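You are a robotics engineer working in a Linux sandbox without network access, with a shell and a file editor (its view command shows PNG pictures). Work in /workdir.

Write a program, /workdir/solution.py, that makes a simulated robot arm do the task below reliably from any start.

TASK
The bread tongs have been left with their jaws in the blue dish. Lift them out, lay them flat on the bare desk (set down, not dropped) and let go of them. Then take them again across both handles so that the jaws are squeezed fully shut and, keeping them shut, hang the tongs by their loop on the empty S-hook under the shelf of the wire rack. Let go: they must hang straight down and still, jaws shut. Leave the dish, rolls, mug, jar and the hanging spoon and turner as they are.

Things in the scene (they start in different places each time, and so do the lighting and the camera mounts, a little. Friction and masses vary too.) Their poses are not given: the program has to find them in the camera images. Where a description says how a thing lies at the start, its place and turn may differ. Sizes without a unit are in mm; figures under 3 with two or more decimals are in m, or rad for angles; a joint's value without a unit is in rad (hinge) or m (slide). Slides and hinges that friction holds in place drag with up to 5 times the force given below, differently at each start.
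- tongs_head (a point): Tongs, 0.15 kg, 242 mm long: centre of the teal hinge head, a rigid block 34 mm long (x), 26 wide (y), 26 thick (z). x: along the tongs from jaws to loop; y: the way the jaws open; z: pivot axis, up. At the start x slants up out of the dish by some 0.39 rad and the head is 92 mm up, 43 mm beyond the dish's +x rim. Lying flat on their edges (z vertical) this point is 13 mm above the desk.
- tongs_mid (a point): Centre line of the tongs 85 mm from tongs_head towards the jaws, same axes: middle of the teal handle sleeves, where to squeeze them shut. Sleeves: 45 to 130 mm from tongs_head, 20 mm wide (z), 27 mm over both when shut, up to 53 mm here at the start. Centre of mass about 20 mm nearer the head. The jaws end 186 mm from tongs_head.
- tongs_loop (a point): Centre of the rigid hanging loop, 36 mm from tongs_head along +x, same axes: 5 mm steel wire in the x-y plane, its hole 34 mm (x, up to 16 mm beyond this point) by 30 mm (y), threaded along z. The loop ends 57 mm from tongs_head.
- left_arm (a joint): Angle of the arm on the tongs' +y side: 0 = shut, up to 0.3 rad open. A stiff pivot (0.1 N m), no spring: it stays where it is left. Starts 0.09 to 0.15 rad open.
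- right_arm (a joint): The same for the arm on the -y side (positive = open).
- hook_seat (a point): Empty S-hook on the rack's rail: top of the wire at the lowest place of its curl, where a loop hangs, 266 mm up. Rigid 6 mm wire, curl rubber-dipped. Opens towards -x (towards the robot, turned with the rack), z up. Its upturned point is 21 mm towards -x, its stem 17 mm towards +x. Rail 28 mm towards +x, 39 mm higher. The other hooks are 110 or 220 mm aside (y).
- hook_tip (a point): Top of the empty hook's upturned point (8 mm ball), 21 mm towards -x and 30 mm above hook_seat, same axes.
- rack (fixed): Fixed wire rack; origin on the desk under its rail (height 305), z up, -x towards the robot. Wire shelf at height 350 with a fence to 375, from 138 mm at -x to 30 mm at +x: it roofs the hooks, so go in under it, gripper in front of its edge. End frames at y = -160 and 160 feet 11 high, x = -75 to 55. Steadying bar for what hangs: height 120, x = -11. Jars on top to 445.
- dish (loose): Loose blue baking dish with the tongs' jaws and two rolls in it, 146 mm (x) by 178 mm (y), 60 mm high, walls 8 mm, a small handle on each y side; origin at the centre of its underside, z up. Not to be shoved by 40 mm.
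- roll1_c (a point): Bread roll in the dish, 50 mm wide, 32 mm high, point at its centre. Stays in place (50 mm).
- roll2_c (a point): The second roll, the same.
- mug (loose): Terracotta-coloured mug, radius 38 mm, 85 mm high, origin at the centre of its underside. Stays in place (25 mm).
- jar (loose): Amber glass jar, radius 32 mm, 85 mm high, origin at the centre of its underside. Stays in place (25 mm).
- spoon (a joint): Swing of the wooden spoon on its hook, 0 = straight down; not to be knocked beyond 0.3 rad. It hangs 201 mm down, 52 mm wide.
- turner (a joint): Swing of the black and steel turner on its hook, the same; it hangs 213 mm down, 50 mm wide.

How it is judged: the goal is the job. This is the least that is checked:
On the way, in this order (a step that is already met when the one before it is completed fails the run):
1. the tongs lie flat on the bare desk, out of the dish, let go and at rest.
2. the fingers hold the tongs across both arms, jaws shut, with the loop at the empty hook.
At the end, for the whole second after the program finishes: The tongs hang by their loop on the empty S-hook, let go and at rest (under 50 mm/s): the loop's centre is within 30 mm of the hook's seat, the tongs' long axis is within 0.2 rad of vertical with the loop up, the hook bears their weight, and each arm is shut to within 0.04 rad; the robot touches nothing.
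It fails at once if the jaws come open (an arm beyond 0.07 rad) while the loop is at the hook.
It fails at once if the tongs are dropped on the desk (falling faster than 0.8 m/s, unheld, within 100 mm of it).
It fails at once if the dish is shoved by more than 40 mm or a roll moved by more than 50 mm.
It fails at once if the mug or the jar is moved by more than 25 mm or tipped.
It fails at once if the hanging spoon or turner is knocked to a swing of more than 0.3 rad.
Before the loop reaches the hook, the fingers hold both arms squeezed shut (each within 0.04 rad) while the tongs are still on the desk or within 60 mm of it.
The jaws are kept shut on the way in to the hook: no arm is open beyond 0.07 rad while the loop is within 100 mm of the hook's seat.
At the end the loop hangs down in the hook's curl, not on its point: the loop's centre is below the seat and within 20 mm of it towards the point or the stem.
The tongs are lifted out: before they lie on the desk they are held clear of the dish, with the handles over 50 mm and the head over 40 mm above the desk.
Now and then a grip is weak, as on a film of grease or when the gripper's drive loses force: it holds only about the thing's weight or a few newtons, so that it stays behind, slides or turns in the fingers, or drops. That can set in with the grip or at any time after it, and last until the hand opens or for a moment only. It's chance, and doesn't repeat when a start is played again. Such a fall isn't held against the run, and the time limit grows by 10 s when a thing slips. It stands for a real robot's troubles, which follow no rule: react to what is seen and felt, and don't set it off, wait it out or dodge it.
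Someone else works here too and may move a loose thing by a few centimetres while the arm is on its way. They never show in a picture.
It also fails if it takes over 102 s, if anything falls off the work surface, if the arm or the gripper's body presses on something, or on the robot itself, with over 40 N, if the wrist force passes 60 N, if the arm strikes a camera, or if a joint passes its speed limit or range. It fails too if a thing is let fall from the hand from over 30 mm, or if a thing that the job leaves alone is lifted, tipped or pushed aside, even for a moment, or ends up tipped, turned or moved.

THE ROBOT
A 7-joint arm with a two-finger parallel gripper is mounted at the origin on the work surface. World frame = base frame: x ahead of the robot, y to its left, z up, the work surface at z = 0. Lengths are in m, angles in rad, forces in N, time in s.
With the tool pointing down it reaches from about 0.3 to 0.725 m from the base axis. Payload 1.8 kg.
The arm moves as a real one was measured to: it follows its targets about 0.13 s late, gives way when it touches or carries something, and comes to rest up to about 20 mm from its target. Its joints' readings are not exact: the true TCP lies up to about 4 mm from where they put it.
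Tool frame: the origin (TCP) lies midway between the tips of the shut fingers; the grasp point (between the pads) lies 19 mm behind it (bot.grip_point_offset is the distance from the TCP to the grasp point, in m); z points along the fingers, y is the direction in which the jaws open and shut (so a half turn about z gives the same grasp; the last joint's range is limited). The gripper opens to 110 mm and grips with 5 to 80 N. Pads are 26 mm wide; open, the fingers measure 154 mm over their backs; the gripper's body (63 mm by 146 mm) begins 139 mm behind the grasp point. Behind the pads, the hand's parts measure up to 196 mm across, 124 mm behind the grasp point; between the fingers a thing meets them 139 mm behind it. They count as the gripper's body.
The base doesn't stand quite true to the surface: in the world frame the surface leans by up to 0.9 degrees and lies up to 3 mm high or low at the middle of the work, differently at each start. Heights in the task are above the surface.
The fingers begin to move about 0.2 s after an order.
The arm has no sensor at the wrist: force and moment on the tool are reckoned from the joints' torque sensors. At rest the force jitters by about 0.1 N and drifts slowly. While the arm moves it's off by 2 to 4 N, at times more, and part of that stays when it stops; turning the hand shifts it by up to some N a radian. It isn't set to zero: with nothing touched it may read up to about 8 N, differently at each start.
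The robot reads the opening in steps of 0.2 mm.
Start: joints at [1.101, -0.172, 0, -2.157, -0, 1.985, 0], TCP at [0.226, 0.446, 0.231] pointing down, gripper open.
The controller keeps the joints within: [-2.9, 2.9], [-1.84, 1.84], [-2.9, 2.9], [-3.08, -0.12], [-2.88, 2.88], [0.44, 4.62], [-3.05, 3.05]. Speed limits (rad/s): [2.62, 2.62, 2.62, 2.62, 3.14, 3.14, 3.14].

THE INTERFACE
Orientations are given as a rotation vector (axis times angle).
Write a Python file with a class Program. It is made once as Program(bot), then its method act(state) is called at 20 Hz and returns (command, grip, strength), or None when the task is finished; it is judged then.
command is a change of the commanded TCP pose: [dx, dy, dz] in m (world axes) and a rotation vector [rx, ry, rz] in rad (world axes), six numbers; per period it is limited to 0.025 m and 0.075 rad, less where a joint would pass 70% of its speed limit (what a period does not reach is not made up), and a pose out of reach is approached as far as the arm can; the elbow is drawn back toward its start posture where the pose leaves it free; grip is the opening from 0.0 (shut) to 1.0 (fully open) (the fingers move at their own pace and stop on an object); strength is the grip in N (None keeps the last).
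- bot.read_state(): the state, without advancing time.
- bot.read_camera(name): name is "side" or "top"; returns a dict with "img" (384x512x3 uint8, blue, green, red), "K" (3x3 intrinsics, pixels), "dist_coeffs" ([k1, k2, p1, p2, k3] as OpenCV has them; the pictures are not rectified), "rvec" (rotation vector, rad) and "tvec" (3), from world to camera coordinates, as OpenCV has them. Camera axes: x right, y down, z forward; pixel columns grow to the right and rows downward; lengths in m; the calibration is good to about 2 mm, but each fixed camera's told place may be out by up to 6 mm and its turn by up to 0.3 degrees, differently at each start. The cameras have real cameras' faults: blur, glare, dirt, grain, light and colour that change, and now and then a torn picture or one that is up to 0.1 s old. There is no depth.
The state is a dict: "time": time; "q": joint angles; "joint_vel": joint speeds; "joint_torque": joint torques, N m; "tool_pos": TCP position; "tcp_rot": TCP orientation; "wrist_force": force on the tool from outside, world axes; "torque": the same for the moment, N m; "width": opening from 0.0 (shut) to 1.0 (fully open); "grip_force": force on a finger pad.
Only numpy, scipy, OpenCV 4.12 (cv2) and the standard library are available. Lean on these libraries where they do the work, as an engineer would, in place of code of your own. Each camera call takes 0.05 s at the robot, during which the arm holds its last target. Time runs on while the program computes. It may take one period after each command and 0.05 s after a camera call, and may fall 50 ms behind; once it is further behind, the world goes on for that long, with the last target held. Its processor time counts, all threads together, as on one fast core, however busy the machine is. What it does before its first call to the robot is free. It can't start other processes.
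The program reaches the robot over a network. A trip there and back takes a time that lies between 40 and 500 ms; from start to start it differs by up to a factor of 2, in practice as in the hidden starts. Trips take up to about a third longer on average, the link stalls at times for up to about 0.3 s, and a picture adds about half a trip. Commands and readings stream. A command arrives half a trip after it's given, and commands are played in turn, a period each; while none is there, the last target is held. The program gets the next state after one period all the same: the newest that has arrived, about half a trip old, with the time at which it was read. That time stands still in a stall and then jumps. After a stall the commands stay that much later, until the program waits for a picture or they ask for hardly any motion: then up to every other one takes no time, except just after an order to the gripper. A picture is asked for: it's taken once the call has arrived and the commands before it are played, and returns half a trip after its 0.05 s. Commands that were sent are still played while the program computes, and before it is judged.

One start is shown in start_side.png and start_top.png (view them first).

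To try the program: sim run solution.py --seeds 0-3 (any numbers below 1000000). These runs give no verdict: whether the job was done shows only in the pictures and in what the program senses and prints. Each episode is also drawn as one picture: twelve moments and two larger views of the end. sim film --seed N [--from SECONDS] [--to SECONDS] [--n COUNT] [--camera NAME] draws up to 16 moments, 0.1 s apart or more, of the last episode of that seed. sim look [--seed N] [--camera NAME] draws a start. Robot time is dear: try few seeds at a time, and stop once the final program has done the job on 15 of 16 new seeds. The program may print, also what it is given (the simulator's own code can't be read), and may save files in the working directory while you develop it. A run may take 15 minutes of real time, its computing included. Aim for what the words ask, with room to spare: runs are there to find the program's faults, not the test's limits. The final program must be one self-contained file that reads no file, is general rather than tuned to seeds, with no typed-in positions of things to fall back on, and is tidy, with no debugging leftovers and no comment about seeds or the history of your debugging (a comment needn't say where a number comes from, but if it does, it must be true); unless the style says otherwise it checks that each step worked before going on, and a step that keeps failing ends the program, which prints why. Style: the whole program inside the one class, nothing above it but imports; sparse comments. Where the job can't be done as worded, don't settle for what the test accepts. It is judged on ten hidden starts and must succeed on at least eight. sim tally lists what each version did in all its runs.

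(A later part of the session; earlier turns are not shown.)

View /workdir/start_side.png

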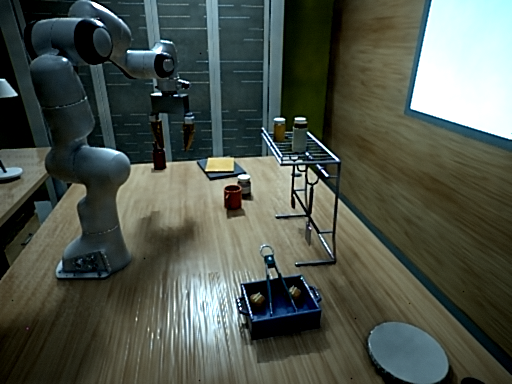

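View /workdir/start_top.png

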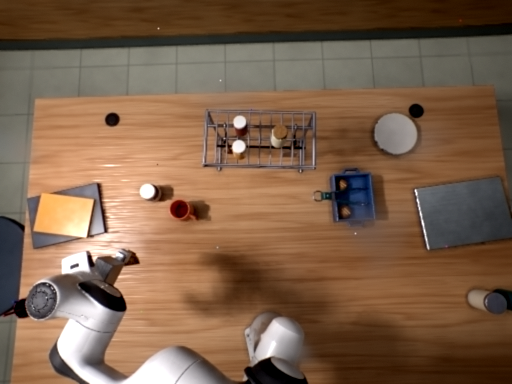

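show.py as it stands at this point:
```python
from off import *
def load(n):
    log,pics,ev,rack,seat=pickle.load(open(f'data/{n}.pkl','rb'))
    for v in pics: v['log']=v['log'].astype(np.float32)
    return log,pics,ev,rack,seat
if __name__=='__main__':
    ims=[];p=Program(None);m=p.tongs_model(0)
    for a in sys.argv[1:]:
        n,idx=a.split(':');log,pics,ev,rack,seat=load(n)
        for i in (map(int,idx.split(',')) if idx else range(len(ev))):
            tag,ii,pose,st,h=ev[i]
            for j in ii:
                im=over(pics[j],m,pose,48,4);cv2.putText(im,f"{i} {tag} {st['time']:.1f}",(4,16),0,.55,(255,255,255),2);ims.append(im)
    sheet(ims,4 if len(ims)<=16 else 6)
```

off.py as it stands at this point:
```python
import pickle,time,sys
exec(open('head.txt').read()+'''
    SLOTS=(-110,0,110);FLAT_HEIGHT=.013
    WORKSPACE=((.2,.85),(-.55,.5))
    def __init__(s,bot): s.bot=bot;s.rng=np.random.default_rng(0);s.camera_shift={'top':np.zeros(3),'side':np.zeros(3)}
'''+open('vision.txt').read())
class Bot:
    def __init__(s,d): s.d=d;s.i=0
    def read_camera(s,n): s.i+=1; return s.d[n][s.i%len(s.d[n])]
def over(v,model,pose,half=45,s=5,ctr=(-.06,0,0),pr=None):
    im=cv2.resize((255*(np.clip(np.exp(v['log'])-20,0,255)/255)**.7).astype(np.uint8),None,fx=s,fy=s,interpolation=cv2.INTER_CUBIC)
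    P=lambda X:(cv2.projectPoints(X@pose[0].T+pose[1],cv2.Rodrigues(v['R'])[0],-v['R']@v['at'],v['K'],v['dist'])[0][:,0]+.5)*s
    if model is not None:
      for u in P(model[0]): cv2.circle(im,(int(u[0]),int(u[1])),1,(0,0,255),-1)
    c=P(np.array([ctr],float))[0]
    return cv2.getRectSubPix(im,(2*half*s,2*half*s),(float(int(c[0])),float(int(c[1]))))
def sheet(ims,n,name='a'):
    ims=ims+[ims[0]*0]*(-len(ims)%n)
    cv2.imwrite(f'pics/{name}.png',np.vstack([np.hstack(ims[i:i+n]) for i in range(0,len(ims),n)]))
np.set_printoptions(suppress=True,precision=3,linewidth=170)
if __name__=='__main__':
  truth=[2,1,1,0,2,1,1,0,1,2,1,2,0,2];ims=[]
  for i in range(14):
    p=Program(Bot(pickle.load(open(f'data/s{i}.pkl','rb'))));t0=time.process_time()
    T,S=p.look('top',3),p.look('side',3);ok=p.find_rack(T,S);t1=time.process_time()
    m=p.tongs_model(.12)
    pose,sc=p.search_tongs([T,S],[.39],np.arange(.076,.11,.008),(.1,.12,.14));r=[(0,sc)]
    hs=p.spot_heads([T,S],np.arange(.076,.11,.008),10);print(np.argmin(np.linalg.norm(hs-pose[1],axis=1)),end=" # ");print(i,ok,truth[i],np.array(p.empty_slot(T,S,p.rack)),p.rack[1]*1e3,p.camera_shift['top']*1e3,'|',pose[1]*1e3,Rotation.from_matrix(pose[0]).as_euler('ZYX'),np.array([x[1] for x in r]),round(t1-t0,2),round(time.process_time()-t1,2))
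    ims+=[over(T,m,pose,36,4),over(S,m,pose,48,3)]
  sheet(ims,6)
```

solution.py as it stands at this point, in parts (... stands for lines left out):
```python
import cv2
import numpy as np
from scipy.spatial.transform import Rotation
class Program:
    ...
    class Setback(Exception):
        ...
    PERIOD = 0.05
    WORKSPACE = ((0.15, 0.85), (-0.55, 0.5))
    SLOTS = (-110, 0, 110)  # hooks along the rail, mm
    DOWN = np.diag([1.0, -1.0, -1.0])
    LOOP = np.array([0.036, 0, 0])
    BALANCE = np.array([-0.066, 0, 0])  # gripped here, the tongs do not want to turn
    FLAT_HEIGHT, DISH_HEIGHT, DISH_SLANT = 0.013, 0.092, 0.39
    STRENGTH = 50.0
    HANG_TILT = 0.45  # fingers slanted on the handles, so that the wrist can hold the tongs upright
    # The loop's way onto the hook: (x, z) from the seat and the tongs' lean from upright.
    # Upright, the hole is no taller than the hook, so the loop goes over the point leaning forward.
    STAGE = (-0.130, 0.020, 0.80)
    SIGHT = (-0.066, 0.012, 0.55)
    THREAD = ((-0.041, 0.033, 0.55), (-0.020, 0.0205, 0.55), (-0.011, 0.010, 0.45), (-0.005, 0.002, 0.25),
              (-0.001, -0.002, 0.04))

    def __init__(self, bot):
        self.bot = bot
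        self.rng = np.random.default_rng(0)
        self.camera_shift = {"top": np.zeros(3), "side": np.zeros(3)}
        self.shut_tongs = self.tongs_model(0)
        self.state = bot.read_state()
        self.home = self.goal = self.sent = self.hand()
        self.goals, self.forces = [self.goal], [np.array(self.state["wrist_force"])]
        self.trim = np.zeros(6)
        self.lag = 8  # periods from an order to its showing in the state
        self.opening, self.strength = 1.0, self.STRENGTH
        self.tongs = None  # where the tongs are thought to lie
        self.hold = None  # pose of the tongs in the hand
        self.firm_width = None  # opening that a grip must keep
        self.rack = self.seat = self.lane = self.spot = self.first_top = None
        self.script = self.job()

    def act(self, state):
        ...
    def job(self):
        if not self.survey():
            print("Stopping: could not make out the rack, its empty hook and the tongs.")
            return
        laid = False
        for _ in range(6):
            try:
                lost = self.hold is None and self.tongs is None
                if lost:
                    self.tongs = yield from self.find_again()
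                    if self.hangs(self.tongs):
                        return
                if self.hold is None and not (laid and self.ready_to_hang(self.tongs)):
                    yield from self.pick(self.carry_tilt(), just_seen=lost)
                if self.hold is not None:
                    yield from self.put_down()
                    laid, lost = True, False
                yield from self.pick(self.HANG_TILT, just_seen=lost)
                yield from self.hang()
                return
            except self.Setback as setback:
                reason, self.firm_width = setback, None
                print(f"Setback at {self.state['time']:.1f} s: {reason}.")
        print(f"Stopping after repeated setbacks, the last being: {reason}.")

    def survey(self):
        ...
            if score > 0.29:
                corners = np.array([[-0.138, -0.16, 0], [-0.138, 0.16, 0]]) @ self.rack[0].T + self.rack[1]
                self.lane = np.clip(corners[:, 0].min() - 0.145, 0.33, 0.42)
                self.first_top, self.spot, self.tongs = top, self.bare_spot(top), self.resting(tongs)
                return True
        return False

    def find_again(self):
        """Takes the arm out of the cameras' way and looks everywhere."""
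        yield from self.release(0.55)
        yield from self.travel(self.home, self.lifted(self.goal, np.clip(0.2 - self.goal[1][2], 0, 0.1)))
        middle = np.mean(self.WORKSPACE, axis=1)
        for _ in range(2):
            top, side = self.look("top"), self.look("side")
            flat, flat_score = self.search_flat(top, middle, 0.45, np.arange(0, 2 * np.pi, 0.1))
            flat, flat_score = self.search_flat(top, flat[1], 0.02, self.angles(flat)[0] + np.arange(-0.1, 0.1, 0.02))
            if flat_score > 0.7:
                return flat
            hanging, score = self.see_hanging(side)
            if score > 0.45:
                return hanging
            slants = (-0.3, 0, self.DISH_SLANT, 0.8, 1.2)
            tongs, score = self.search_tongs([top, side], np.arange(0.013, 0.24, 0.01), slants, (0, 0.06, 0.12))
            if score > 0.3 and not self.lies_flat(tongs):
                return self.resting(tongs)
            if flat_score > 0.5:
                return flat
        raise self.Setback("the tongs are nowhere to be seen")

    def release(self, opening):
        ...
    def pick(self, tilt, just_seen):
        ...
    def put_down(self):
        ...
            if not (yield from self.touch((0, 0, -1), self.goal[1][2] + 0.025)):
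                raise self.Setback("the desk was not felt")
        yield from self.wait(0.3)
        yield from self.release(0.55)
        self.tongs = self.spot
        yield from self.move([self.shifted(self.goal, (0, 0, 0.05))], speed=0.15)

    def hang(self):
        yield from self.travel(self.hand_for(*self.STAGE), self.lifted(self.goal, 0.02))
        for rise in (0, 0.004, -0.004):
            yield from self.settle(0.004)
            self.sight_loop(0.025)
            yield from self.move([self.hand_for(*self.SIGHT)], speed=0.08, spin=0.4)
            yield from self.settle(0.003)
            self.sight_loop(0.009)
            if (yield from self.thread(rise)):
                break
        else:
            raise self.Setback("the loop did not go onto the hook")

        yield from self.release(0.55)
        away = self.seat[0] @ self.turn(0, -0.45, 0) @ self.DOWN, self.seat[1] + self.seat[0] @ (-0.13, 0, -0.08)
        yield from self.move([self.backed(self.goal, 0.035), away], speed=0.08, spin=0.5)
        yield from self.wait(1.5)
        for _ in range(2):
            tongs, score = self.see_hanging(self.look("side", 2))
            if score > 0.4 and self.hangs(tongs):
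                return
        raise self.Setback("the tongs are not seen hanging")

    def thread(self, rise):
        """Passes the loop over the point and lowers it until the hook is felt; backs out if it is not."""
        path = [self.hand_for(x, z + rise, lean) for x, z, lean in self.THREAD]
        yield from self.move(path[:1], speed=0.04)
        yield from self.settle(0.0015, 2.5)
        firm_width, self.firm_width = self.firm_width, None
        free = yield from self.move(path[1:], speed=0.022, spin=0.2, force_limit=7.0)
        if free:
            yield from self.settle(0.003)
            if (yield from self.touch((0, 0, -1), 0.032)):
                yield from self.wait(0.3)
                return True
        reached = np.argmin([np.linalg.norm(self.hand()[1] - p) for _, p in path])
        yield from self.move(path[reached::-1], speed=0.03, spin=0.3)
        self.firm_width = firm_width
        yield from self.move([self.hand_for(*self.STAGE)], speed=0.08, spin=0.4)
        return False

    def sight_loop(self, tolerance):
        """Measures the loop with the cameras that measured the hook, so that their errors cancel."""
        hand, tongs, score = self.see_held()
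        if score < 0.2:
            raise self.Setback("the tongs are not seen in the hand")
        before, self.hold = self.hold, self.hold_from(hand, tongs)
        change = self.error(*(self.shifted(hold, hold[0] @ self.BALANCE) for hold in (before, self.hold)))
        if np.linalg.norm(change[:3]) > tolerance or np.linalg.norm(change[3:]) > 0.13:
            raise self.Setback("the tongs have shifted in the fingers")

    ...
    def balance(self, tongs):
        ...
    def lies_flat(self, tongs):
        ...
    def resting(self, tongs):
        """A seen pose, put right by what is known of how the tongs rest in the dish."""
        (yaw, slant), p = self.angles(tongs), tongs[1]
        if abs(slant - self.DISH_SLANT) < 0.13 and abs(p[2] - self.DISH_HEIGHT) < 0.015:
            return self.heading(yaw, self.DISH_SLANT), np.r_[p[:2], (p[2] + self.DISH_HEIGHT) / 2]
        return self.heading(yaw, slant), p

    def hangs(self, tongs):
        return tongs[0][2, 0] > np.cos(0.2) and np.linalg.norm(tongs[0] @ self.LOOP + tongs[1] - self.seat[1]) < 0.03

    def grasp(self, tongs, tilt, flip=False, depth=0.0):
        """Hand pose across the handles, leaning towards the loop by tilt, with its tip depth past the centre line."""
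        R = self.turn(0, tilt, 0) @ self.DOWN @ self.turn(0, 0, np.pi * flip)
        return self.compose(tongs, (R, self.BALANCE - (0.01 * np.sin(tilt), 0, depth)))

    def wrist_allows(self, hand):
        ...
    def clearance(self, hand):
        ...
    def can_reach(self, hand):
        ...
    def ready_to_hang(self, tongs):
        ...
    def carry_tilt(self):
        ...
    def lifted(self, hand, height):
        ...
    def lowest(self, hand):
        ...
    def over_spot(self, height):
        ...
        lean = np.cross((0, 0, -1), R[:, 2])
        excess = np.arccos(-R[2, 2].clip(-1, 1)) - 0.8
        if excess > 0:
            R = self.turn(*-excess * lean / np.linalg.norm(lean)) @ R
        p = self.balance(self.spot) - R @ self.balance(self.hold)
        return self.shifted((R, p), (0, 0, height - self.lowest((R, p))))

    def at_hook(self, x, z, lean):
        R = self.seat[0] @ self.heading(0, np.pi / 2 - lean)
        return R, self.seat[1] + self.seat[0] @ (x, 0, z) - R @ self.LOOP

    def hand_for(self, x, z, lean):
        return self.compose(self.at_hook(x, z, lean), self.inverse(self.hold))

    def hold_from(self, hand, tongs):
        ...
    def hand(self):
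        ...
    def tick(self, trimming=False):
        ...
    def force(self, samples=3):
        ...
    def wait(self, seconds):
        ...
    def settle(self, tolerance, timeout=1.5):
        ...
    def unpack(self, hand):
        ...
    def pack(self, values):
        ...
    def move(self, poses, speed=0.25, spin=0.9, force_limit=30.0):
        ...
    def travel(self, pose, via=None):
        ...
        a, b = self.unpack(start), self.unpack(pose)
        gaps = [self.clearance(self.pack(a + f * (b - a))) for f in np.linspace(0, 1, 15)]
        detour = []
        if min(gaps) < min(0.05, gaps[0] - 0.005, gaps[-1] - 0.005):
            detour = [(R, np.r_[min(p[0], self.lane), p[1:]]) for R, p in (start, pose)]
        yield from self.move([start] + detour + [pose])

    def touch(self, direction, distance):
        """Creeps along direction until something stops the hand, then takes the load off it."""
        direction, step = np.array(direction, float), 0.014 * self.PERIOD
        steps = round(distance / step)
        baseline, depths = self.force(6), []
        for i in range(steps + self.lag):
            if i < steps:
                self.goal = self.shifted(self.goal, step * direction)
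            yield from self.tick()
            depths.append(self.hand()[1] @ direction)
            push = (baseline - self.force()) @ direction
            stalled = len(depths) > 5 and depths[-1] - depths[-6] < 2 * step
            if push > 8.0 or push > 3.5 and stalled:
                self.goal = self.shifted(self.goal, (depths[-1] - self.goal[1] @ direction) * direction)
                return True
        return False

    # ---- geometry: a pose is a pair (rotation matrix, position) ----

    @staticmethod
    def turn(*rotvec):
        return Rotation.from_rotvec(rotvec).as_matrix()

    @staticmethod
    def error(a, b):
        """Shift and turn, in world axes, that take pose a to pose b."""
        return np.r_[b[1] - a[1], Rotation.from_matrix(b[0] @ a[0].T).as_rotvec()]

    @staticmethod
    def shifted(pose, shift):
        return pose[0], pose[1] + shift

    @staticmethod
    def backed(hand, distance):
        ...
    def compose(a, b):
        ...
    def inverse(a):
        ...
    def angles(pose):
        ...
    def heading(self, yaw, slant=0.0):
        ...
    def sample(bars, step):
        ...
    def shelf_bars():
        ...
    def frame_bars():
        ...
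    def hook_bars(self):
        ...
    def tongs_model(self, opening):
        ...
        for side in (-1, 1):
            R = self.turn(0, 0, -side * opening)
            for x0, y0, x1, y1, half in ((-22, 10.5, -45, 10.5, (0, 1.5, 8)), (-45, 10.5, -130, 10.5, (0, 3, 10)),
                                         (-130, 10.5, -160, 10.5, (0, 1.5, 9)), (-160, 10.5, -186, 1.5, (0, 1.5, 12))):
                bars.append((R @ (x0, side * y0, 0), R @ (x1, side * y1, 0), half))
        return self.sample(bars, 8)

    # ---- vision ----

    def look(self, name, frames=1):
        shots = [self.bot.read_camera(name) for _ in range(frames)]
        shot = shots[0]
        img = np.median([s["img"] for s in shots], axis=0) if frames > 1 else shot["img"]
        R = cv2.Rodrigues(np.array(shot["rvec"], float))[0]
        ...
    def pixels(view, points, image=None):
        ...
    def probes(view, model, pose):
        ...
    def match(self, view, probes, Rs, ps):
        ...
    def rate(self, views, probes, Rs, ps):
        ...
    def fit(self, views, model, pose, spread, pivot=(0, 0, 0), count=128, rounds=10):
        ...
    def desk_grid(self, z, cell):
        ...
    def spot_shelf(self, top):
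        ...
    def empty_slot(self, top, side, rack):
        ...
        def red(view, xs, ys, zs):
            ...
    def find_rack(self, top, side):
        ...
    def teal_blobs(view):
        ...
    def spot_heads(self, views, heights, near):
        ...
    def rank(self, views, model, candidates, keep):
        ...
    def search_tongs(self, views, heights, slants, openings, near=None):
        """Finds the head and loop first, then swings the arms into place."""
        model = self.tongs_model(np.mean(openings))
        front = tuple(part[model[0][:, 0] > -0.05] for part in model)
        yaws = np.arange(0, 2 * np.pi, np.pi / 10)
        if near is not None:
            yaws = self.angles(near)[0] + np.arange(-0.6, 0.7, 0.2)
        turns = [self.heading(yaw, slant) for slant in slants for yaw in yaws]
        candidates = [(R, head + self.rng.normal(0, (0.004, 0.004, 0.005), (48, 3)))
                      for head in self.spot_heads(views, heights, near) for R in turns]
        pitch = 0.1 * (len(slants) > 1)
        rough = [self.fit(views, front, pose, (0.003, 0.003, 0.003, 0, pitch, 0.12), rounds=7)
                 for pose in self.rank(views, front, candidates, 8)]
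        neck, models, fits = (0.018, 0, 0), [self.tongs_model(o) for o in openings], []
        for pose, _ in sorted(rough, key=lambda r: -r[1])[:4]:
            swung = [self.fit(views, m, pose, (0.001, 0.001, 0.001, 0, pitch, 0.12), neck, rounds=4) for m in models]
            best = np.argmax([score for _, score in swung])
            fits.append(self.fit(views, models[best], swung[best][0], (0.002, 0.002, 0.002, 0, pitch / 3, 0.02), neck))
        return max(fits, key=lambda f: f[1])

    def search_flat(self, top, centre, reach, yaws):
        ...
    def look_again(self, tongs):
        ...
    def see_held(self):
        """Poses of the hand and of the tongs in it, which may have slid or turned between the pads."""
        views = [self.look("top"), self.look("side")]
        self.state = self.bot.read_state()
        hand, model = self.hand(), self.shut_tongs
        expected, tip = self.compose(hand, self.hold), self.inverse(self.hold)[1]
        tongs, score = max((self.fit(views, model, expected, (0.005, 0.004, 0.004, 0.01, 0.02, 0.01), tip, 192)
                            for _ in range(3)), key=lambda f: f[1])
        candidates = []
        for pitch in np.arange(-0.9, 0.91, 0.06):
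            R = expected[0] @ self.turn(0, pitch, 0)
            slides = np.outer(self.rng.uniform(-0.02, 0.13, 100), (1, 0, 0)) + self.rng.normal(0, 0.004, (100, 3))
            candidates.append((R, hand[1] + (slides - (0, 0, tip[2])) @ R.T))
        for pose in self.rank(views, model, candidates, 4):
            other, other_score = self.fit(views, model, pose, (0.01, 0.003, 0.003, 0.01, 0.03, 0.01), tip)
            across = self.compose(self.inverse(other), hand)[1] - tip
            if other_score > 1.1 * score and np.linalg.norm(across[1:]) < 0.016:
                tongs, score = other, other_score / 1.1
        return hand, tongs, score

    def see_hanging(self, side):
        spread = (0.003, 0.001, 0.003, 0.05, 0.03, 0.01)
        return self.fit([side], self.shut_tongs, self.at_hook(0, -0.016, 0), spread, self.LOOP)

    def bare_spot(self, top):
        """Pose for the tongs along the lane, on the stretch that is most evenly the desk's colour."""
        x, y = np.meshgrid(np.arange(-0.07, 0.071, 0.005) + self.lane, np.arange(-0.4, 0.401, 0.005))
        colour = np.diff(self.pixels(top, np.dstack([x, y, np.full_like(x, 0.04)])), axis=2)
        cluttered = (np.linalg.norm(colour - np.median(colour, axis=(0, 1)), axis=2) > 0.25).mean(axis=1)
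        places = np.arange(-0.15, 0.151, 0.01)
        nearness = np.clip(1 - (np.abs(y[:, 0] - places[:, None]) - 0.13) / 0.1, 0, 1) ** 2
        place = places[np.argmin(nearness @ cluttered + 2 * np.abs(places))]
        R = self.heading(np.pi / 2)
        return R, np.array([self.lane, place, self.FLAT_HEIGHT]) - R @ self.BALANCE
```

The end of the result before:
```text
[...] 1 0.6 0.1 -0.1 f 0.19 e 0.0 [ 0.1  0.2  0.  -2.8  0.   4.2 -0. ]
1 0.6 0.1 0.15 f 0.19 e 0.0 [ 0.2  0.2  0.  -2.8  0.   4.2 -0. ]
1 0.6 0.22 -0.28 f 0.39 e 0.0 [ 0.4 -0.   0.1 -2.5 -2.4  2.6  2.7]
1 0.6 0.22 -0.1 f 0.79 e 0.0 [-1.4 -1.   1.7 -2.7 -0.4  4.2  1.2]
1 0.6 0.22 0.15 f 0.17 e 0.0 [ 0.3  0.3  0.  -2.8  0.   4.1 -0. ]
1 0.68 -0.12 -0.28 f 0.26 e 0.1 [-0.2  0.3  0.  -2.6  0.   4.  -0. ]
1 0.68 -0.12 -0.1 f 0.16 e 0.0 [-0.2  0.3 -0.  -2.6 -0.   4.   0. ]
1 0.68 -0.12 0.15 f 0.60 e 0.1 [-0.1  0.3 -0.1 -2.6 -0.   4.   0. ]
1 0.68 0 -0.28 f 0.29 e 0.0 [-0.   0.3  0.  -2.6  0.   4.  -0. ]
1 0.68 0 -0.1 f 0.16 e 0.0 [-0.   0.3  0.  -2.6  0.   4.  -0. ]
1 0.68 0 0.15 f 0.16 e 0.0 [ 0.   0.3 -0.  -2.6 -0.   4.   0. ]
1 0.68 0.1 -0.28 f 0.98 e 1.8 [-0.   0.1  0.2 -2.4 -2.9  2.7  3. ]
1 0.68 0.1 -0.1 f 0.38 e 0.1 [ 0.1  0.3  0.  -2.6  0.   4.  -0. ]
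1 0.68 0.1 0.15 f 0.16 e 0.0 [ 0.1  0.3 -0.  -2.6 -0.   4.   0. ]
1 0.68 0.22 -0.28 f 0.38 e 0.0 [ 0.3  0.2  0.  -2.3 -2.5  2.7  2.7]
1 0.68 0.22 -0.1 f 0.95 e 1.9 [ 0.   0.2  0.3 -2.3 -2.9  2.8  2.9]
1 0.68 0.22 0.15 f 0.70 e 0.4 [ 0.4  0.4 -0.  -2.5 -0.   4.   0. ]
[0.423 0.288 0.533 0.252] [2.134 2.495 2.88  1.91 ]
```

```bash
cd /workdir; cat > ik4.py <<'E'
exec(open('ik3.py').read().split('for blend')[0])
p.SIGHT=(-.066,.012,.5);p.THREAD=((-.043,.032,.5),(-.02,.0195,.5),(-.011,.01,.42),(-.005,.002,.24),(-.001,-.003,.05))
for rule in('none','rule'):
  R=[];rng=np.random.default_rng(0)
  for k in range(50):
    x,y,yaw=rng.uniform(.6,.68),rng.uniform(-.13,.23),rng.uniform(-.28,.17)
    p.seat=(p.heading(yaw),np.array([x,y,.266]));m=np.arctan2(y,x)-yaw
    tw=0 if rule=='none' else m if abs(m)<.16 else -np.sign(m)*max(0,.3-abs(m))
    tw+=rng.normal(0,.015)
    def H(a,b,l):
        Rr=p.heading(tw)@p.seat[0]@p.heading(0,np.pi/2-l);return p.compose((Rr,p.seat[1]+p.seat[0]@(a,0,b)-Rr@p.LOOP),p.inverse(p.hold))
    q=np.array([.2,-.2,.1,-2.72,-.55,2.3,-.85]);p.goal=FJ(q)[0];p.goals=[p.goal]
    q,*_=run(q,[H(*p.STAGE)],25);q,*_=run(q,[H(*p.SIGHT)],25,speed=.08,spin=.4);q,*_=run(q,[H(*p.THREAD[0])],20,speed=.04)
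    q,Q,f,e=run(q,[H(*t) for t in p.THREAD[1:]],40,speed=.024,spin=.22)
    aw=p.heading(tw)@p.seat[0]@p.turn(0,-.55,0)@p.DOWN,p.seat[1]+p.heading(tw)@p.seat[0]@(-.1,0,-.085)
    q2,Q2,f2,e2=run(q,[p.backed(p.goal,.035),aw],speed=.06,spin=.3)
    R.append((f,e*1e3,abs(Q[:,4]).max(),abs(Q[:,2]).max(),f2,e2*1e3,-Q2[:,3].min()))
    if rule=='rule' and max(f,f2)>.6:print(np.array([x,y,m,tw,f,e*1e3,f2,e2*1e3]),q.round(1))
  print(rule,np.mean(R,0),np.max(R,0))
E
python3 ik4.py
cat > o8.py <<'E'
from show import *
p=Program(None);m=p.tongs_model(0);LOOP=np.array([.036,0,0]);front=tuple(a[m[0][:,0]>-.05] for a in m);ims=[]
for n in('r_642_69','r_651_77','r_618_145'):
    log,pics,ev,rack,seat=load(n);H=[e for e in ev if e[0]=='held'][-2:];h=H[0][4]
    for tag,ii,pose,st,_ in H:
        vs=[pics[i] for i in ii];e=p.compose((p.turn(*st['tcp_rot']),st['tool_pos']),h);lp=lambda t:((t[0]@LOOP+t[1]-e[0]@LOOP-e[1])*1e3).round(1)
        o=[]
        for k in range(2):
            a,s=max((p.fit(vs,m,e,(.005,.004,.004,0,.02,0),(-.07,0,0),192) for _ in range(3)),key=lambda f:f[1])
            b,s2=p.fit(vs,front,a,(.002,.002,.002,0,0,0));o+=[lp(a),round(s,2),lp(b),round(s2,2)]
        print(n,lp(pose),'|',*o);ims+=[over(v,m,b,26,7,(0,0,0)) for v in vs]
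sheet(ims,4)
E
python3 o8.py
```

View /workdir/pics/a.png

```text
none [0.778 0.664 1.742 0.671 1.1   1.215 2.715] [ 4.014 10.906  2.792  1.91   6.39  21.57   2.986]
[0.665 0.199 0.297 0.011 0.362 0.001 0.617 0.003] [ 0.3  0.1  0.  -2.3 -2.4  2.7  2.6]
[ 0.669 -0.118 -0.223  0.066  0.372  0.001  0.614  0.003] [-0.2  0.1 -0.  -2.4  2.4  2.6 -2.6]
[ 0.669  0.065  0.242 -0.042  0.38   0.001  0.624  0.003] [ 0.1  0.1  0.  -2.4 -2.4  2.6  2.6]
[ 0.602 -0.085 -0.162  0.143  0.507  0.006  0.605  0.005] [-0.1 -0.1 -0.1 -2.6  2.4  2.6 -2.7]
[ 0.611  0.13   0.253 -0.042  0.442  0.003  0.619  0.004] [ 0.2 -0.1  0.1 -2.6 -2.4  2.6  2.7]
[ 0.65   0.228  0.191 -0.095  0.368  0.001  0.618  0.003] [ 0.4  0.1  0.  -2.4 -2.4  2.7  2.6]
[ 0.633  0.134  0.169 -0.121  0.408  0.002  0.619  0.004] [ 0.2 -0.   0.1 -2.5 -2.4  2.6  2.7]
[ 0.603  0.134  0.221 -0.073  0.468  0.004  0.626  0.005] [ 0.2 -0.1  0.1 -2.6 -2.4  2.6  2.7]
[ 0.621 -0.043 -0.189  0.1    0.485  0.005  0.642  0.005] [-0.1 -0.1 -0.1 -2.6  2.4  2.6 -2.7]
[ 0.665  0.072  0.258 -0.037  0.37   0.001  0.603  0.003] [ 0.2  0.1  0.  -2.4 -2.4  2.6  2.6]
[ 0.671  0.054  0.205 -0.07   0.393  0.001  0.645  0.004] [ 0.1  0.1  0.  -2.4 -2.4  2.7  2.7]
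rule [0.312 0.003 1.418 0.182 0.459 0.002 2.721] [0.591 0.032 2.419 0.536 0.645 0.005 2.987]
r_642_69 [3.2 0.8 1.7] | [3.  0.3 2.5] 0.28 [2.6 0.6 0.5] 0.36 [1.8 0.2 4. ] 0.28 [2.6 0.6 1.1] 0.37
r_642_69 [-0.3 -4.1  4.3] | [ 0.1 -2.9  3.8] 0.32 [ 0.1 -3.4  4. ] 0.36 [ 0.1 -2.8  3.7] 0.32 [ 0.  -3.4  3.9] 0.36
r_651_77 [ 4.  -1.8 10.6] | [4.  0.1 8.6] 0.4 [ 3.8 -0.8  9.4] 0.58 [4.1 0.1 8.9] 0.4 [ 3.8 -0.8  9.3] 0.58
r_651_77 [ 1.8 -2.6 10.1] | [ 2.1 -2.3  9.9] 0.46 [ 2.1 -3.  10. ] 0.57 [ 2.1 -2.9 10.3] 0.46 [ 2.  -2.9 10. ] 0.57
r_618_145 [-3.2  1.8  4.7] | [-3.2  2.8  4.3] 0.36 [-3.2  2.4  4.4] 0.56 [-3.4  2.6  4.4] 0.36 [-3.2  2.5  4.3] 0.56
r_618_145 [-4.1 -1.6  5.4] | [-3.5  0.2  4.7] 0.45 [-4.2 -0.6  5.7] 0.51 [-3.4  0.   4.9] 0.45 [-4.2 -0.8  5.4] 0.51
```

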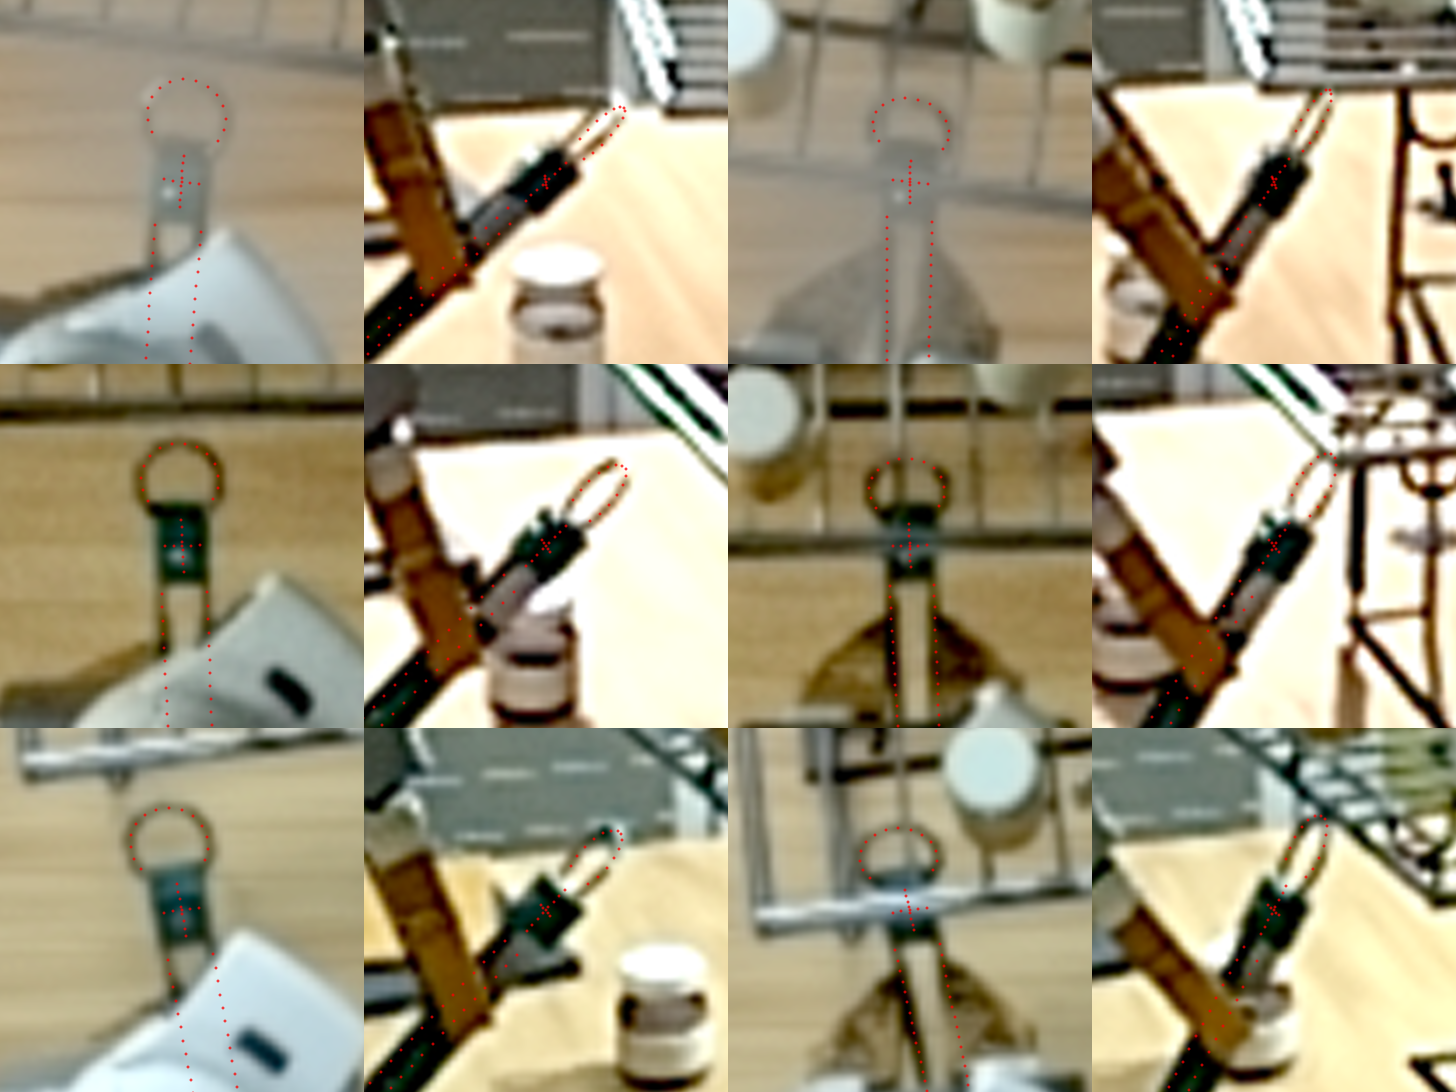

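```bash
cd /workdir; python3 - <<'E'
s=open('main.txt').read()
a=s.index("    SIGHT =");b=s.index("    def __init__")
s=s[:a]+'''    SIGHT = (-0.066, 0.012, 0.50)
    THREAD = ((-0.043, 0.032, 0.50), (-0.020, 0.0195, 0.50), (-0.011, 0.010, 0.42), (-0.005, 0.002, 0.24),
              (-0.001, -0.003, 0.05))

'''+s[b:]
a=s.index("    def hang(self)");b=s.index("    def sight_loop")
s=s[:a]+'''    def hang(self):
        yield from self.travel(self.hand_for(*self.STAGE), self.lifted(self.goal, 0.02))
        yield from self.sight_loop(0.025)
        for rise in (0, 0.003, -0.004):
            yield from self.move([self.hand_for(*self.SIGHT)], speed=0.08, spin=0.4)
            yield from self.sight_loop(0.009)
            try:
                if (yield from self.thread(rise)):
                    break
            except self.Setback as setback:
                if self.hold is not None:
                    raise
                print(f"At the hook {setback}; looking whether they hang.")
                break
            print("The loop is not on the hook; backed out.")
        else:
            raise self.Setback("the loop did not go onto the hook")

        yield from self.release(0.55)
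        facing = self.facing()
        away = facing @ self.turn(0, -0.6, 0) @ self.DOWN, self.seat[1] + facing @ (-0.1, 0, -0.085)
        yield from self.move([self.backed(self.goal, 0.035), away], speed=0.06, spin=0.3)
        yield from self.wait(0.8)
        if not self.seen_hanging():
            raise self.Setback("the tongs are not seen hanging")

    def thread(self, rise):
        """Passes the loop over the point and lowers it into the curl; backs out unless it is seen there."""
        path = [self.hand_for(x, z + rise, lean) for x, z, lean in self.THREAD]
        yield from self.move(path[:1], speed=0.04)
        yield from self.settle(0.0015, 2.5)
        firm_width, self.firm_width = self.firm_width, None
        if (yield from self.move(path[1:], speed=0.024, spin=0.22, force_limit=7.0)):
            yield from self.settle(0.004)
            yield from self.touch((0, 0, -1), 0.036, 2.5)
            yield from self.wait(0.3)
            if self.seen_hanging():
                return True
        reached = np.argmin([np.linalg.norm(self.hand()[1] - p) for _, p in path])
        yield from self.move(path[reached::-1], speed=0.03, spin=0.25)
        self.firm_width = firm_width
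        return False

'''+s[b:]
s=s.replace('''        hand, tongs, score = self.see_held()
''','''        yield from self.settle(0.005)
        hand, tongs, score = self.see_held()
''')
a=s.index("    def hangs(self");b=s.index("    def grasp(")
s=s[:a]+s[b:]
s=s.replace('''                if lost:
                    self.tongs = yield from self.find_again()
                    if self.hangs(self.tongs):
                        return
''','''                if lost:
                    yield from self.stand_clear()
                    if laid and self.seen_hanging():
                        return
                    self.tongs = self.find_again()
''')
s=s.replace('''    def find_again(self):
        """Takes the arm out of the cameras' way and looks everywhere."""
''','''    def stand_clear(self):
''').replace('''        middle = np.mean(''','''
    def find_again(self):
        middle = np.mean(''').replace('''            hanging, score = self.see_hanging(side)
            if score > 0.45:
                return hanging
''','')
s=s.replace('''    def at_hook(self, x, z, lean):
        R = self.seat[0] @ self.heading''','''    def facing(self):
        """The rack's axes, twisted a little: pointing nearly along the arm's plane makes wrist and elbow whirl."""
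        off = np.arctan2(self.seat[1][1], self.seat[1][0]) - self.angles(self.seat)[0]
        twist = off if abs(off) < 0.16 else -np.sign(off) * max(0, 0.3 - abs(off))
        return self.seat[0] @ self.heading(twist)

    def at_hook(self, x, z, lean):
        R = self.facing() @ self.heading''')
s=s.replace("def touch(self, direction, distance):","def touch(self, direction, distance, threshold=3.5):").replace("push > 3.5 and stalled","push > threshold and stalled")
open('main.txt','w').write(s)
s=open('vision.txt').read()
a=s.index("    def see_hanging");b=s.index("    def bare_spot")
s=s[:a]+'''    def seen_hanging(self):
        """Whether the tongs are seen upright with their loop down in the hook's curl."""
        for _ in range(2):
            views, spread = [self.look("side")], (0.004, 0, 0.003, 0.05, 0.03, 0.01)
            tongs, score = max((self.fit(views, self.shut_tongs, self.at_hook(0, z, 0), spread, self.LOOP)
                                for z in (-0.002, -0.016, -0.03, -0.044)), key=lambda f: f[1])
            x, _, z = self.seat[0].T @ (tongs[0] @ self.LOOP + tongs[1] - self.seat[1])
            if score > 0.4 and abs(x) < 0.014 and -0.027 < z < -0.006 and tongs[0][2, 0] > np.cos(0.18):
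                return True
        return False

'''+s[b:]
s=s.replace("(0.005, 0.004, 0.004, 0.01, 0.02, 0.01), tip","(0.005, 0.004, 0.004, 0, 0.02, 0), tip").replace("(0.01, 0.003, 0.003, 0.01, 0.03, 0.01), tip","(0.01, 0.003, 0.003, 0, 0.03, 0), tip")
s=s.replace("        return hand, tongs, score\n","        return (hand, *self.fit(views, self.front(model), tongs, (0.002, 0.002, 0.002, 0, 0, 0)))\n")
s=s.replace('''        model = self.tongs_model(np.mean(openings))
        front = tuple(part[model[0][:, 0] > -0.05] for part in model)
''','''        front = self.front(self.tongs_model(np.mean(openings)))
''').replace('''    # ---- vision ----''','''    @staticmethod
    def front(model):
        """The loop, head and neck alone."""
        return tuple(part[model[0][:, 0] > -0.05] for part in model)

    # ---- vision ----''')
open('vision.txt','w').write(s)
s=open('wrap.txt').read()
a=s.index("    def see_hanging");b=s.index("    def L(")
s=s[:a]+'''    def fit(s,*a,**k):
        r=super().fit(*a,**k);s.fits.append(r);return r
    def seen_hanging(s):
        s.fits=[];ok=super().seen_hanging();r=max(s.fits[-4:],key=lambda f:f[1]);s.P('hanging',ok,len(s.fits)//4,s.L(r[0]),'%.2f'%r[1],'tilt %.3f'%np.arccos(r[0][0][2,0]));s.E('hang',r[0],1);return ok
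    def empty_slot(s,*a):
        r=super().empty_slot(*a);s.slot=r;return r
'''+s[b:]
s=s.replace("s.ev=[]","s.ev=[];s.fits=[]").replace("def touch(s,d,dist):","def touch(s,d,dist,*a):").replace("super().touch(d,dist)","super().touch(d,dist,*a)").replace("k.get('spin')!=.2:","k.get('spin')!=.22:").replace("x*.853-z*.523,y,x*.523+z*.853","x*.878-z*.479,y,x*.479+z*.878").replace("'lag',s.lag,","'slot %d %.2f'%s.slot,'lag',s.lag,")
s=s.replace("        if r is None or len(s.log)%100==0: _pk.dump((s.log,s.pics,s.ev,s.rack,s.seat),open('data/r_%d_%d.pkl'%(s.seat[1][0]*1e3,abs(s.seat[1][1])*1e3),'wb')) if r is None else None","        if r is None or 100.5<st['time']<100.6 or 110<st['time']<110.1: _pk.dump((s.log,s.pics,s.ev,s.rack,s.seat),open('data/r_%d_%d.pkl'%(s.seat[1][0]*1e3,abs(s.seat[1][1])*1e3),'wb'))")
s=s.replace("s.P('END q',np.min([l[1]['q'] for l in s.log],0).round(2),np.max([l[1]['q'] for l in s.log],0).round(2),","s.P('END |q|',np.abs([l[1]['q'] for l in s.log]).max(0).round(2),")
open('wrap.txt','w').write(s)
E
cat > mk.sh <<'E'
cat head.txt main.txt vision.txt > solution.py; cat solution.py wrap.txt > dev.py
E
sh mk.sh; sim run dev.py --seeds 3-6
```

```text
seed 3: ran (89.98 s, 2.85 s of it while the program computed)
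  peaks (forces smoothed over 0.04 s; joint_speed as a share of its limit): {'wrist_N': 7.5, 'joint_speed': 0.67}
  printed:
      0.0 search [ 496.922 -265.5     89.444] [ 1.437 -0.384] 0.44
      0.0 seat [ 0.602 -0.072  0.266] yaw 0.02 slot 0 1.74 lag 7 spot [0.346 0.036 0.013]
      6.9 search [ 496.885 -266.073   90.151] [ 1.429 -0.383] 0.41
     11.6 touch False after 18.2 z 58.0 
     19.8 touch True after 19.5 z 5.3 
     22.7 flat [348.74   33.563  13.   ] 1.60 0.88
     28.4 touch True after 30.2 z -2.7 
     34.4 held dloop [ 4.  -7.2 11.5] rot [-0.    -0.004  0.   ] 0.61
     37.7 held dloop [ 1.4 -0.4 -5.5] rot [-0.    -0.015 -0.   ] 0.53
     42.5 thread False at ball y,c [2.5 6.6] max|y| 3.1 maxF 7.3
    The loop is not on the hook; backed out.
     46.6 held dloop [-2.3  0.2 11.4] rot [-0.    -0.024 -0.   ] 0.52
    Setback at 46.6 s: the tongs have shifted in the fingers.
     54.0 touch True after 26.5 z -1.4 
     56.9 flat [343.679  18.5    13.   ] 1.57 0.84
     62.7 touch True after 29.1 z -2.9 
     68.7 held dloop [ 3.8 -6.7 11.2] rot [-0.    -0.035  0.   ] 0.59
     72.1 held dloop [ 0.4 -1.  -1.7] rot [0.    0.021 0.   ] 0.54
     80.9 thread True at ball y,c [0.1 7.1] max|y| 2.1 maxF 2.6
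     83.8 touch True after 11.3 z 132.9 [  0.6  -0.  -17. ]
     84.1 hanging True 1 [  2.6  -0.3 -18.2] 0.61 tilt 0.008
     88.3 hanging True 1 [  2.5  -0.3 -12.4] 0.66 tilt 0.010
     88.3 END |q| [1.46 1.01 1.97 3.01 0.82 4.27 2.19] file r_601_71
seed 4: ran (58.61 s, 2.0 s of it while the program computed)
  peaks (forces smoothed over 0.04 s; joint_speed as a share of its limit): {'wrist_N': 6.41, 'joint_speed': 0.42}
  printed:
      0.0 search [ 468.727 -311.904   92.015] [ 1.82  -0.379] 0.36
      0.0 seat [0.629 0.208 0.265] yaw -0.01 slot 2 1.79 lag 8 spot [0.368 0.066 0.013]
      7.7 search [ 467.216 -310.887   95.182] [ 1.818 -0.383] 0.25
     12.7 touch False after 19.4 z 58.9 
     21.3 touch True after 19.5 z 7.2 
     27.2 flat [366.088  63.378  13.   ] 1.62 0.93
     32.2 touch True after 20.9 z 6.6 
     38.7 held dloop [-2.2 -5.4  9. ] rot [ 0.    0.02 -0.  ] 0.49
     42.4 held dloop [ 0.5 -2.2 -0.1] rot [-0.    -0.023 -0.   ] 0.53
     49.5 thread True at ball y,c [1.1 5.6] max|y| 3.3 maxF 2.9
     51.9 touch True after 11.6 z 137.4 [  3.1   1.8 -15.8]
     52.2 hanging True 2 [ 3.7 -0.  -6.3] 0.65 tilt 0.035
     56.9 hanging True 1 [ 1.8 -0.  -7.3] 0.72 tilt 0.012
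     56.9 END |q| [1.1  0.82 0.64 2.82 2.32 2.92 2.62] file r_628_208
seed 5: ran (56.16 s, 2.03 s of it while the program computed)
  peaks (forces smoothed over 0.04 s; joint_speed as a share of its limit): {'wrist_N': 7.58, 'joint_speed': 0.4}
  printed:
      0.0 search [ 442.808 -267.144   84.239] [ 1.79  -0.382] 0.44
      0.0 seat [0.664 0.125 0.267] yaw 0.03 slot 1 1.20 lag 7 spot [0.403 0.066 0.013]
      6.8 search [ 443.769 -268.545   80.559] [ 1.834 -0.38 ] 0.37
     11.8 touch False after 18.1 z 52.7 
     20.1 touch True after 21.0 z 4.7 
     26.0 flat [405.774  63.378  13.   ] 1.52 0.89
     31.3 touch True after 26.5 z 0.7 
     36.9 held dloop [-1.2 -1.5 10.6] rot [-0.     0.011 -0.   ] 0.50
     40.5 held dloop [ 0.5 -2.2 -1.3] rot [-0.     0.006 -0.   ] 0.35
     47.4 thread True at ball y,c [-1.4  5.8] max|y| 3.1 maxF 2.4
     49.8 touch True after 9.6 z 139.3 [ -0.7  -0.9 -15.6]
     50.1 hanging True 1 [ 3.   0.5 -9.8] 0.52 tilt 0.019
     54.5 hanging True 1 [  1.1   0.2 -20.3] 0.48 tilt 0.044
     54.5 END |q| [1.1  0.66 0.6  2.78 0.67 4.12 1.56] file r_664_124
seed 6: ran (91.97 s, 2.88 s of it while the program computed)
  peaks (forces smoothed over 0.04 s; joint_speed as a share of its limit): {'wrist_N': 6.97, 'joint_speed': 0.6}
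  printed:
      0.0 search [ 436.395 -243.834   96.763] [ 1.658 -0.389] 0.43
      0.0 seat [0.626 0.    0.267] yaw -0.01 slot 1 1.82 lag 7 spot [0.367 0.066 0.013]
      6.5 search [ 436.175 -243.489   94.19 ] [ 1.653 -0.39 ] 0.34
     11.7 touch False after 15.5 z 61.4 
     19.5 touch True after 13.7 z 12.4 
     22.4 flat [371.953  65.875  13.   ] 1.55 0.91
     27.4 touch True after 22.2 z 5.8 
     33.3 held dloop [-0.7 -2.8  4.3] rot [ 0.    -0.009 -0.   ] 0.44
     36.7 held dloop [-0.5  8.  -7.8] rot [-0.    -0.009 -0.   ] 0.32
    Setback at 36.7 s: the tongs have shifted in the fingers.
     43.8 touch True after 22.3 z 6.6 
     46.5 flat [374.454  68.5    13.   ] 1.57 0.89
     51.5 touch True after 20.5 z 6.0 
     57.3 held dloop [ 1.3 -2.8  6.8] rot [-0.    -0.012  0.   ] 0.51
     60.7 held dloop [-0.6 -1.3 -4.4] rot [ 0. -0. -0.] 0.48
     67.3 thread True at ball y,c [-0.3  6.3] max|y| 2.0 maxF 7.3
     69.8 touch True after 15.2 z 138.4 [  0.   -0.1 -20.2]
     70.1 hanging False 2 [  2.3   0.  -28.1] 0.54 tilt 0.044
    The loop is not on the hook; backed out.
     76.7 held dloop [-0.9 -1.7  6.4] rot [-0.    -0.025  0.   ] 0.51
     83.8 thread True at ball y,c [-0.1  9.6] max|y| 1.7 maxF 3.1
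     85.9 touch True after 13.6 z 137.8 [ -0.5  -0.4 -15.4]
     86.2 hanging True 1 [ -0.6  -0.  -11.8] 0.53 tilt 0.042
     90.3 hanging True 1 [  6.1   0.1 -12.4] 0.59 tilt 0.029
     90.3 END |q| [1.1  0.9  1.37 2.92 0.69 4.14 2.73] file r_626_0
seed 3 drawn, picture: /workdir/pics/film_25_3.png
seed 4 drawn, picture: /workdir/pics/film_25_4.png
seed 5 drawn, picture: /workdir/pics/film_25_5.png
seed 6 drawn, picture: /workdir/pics/film_25_6.png
4 run
```

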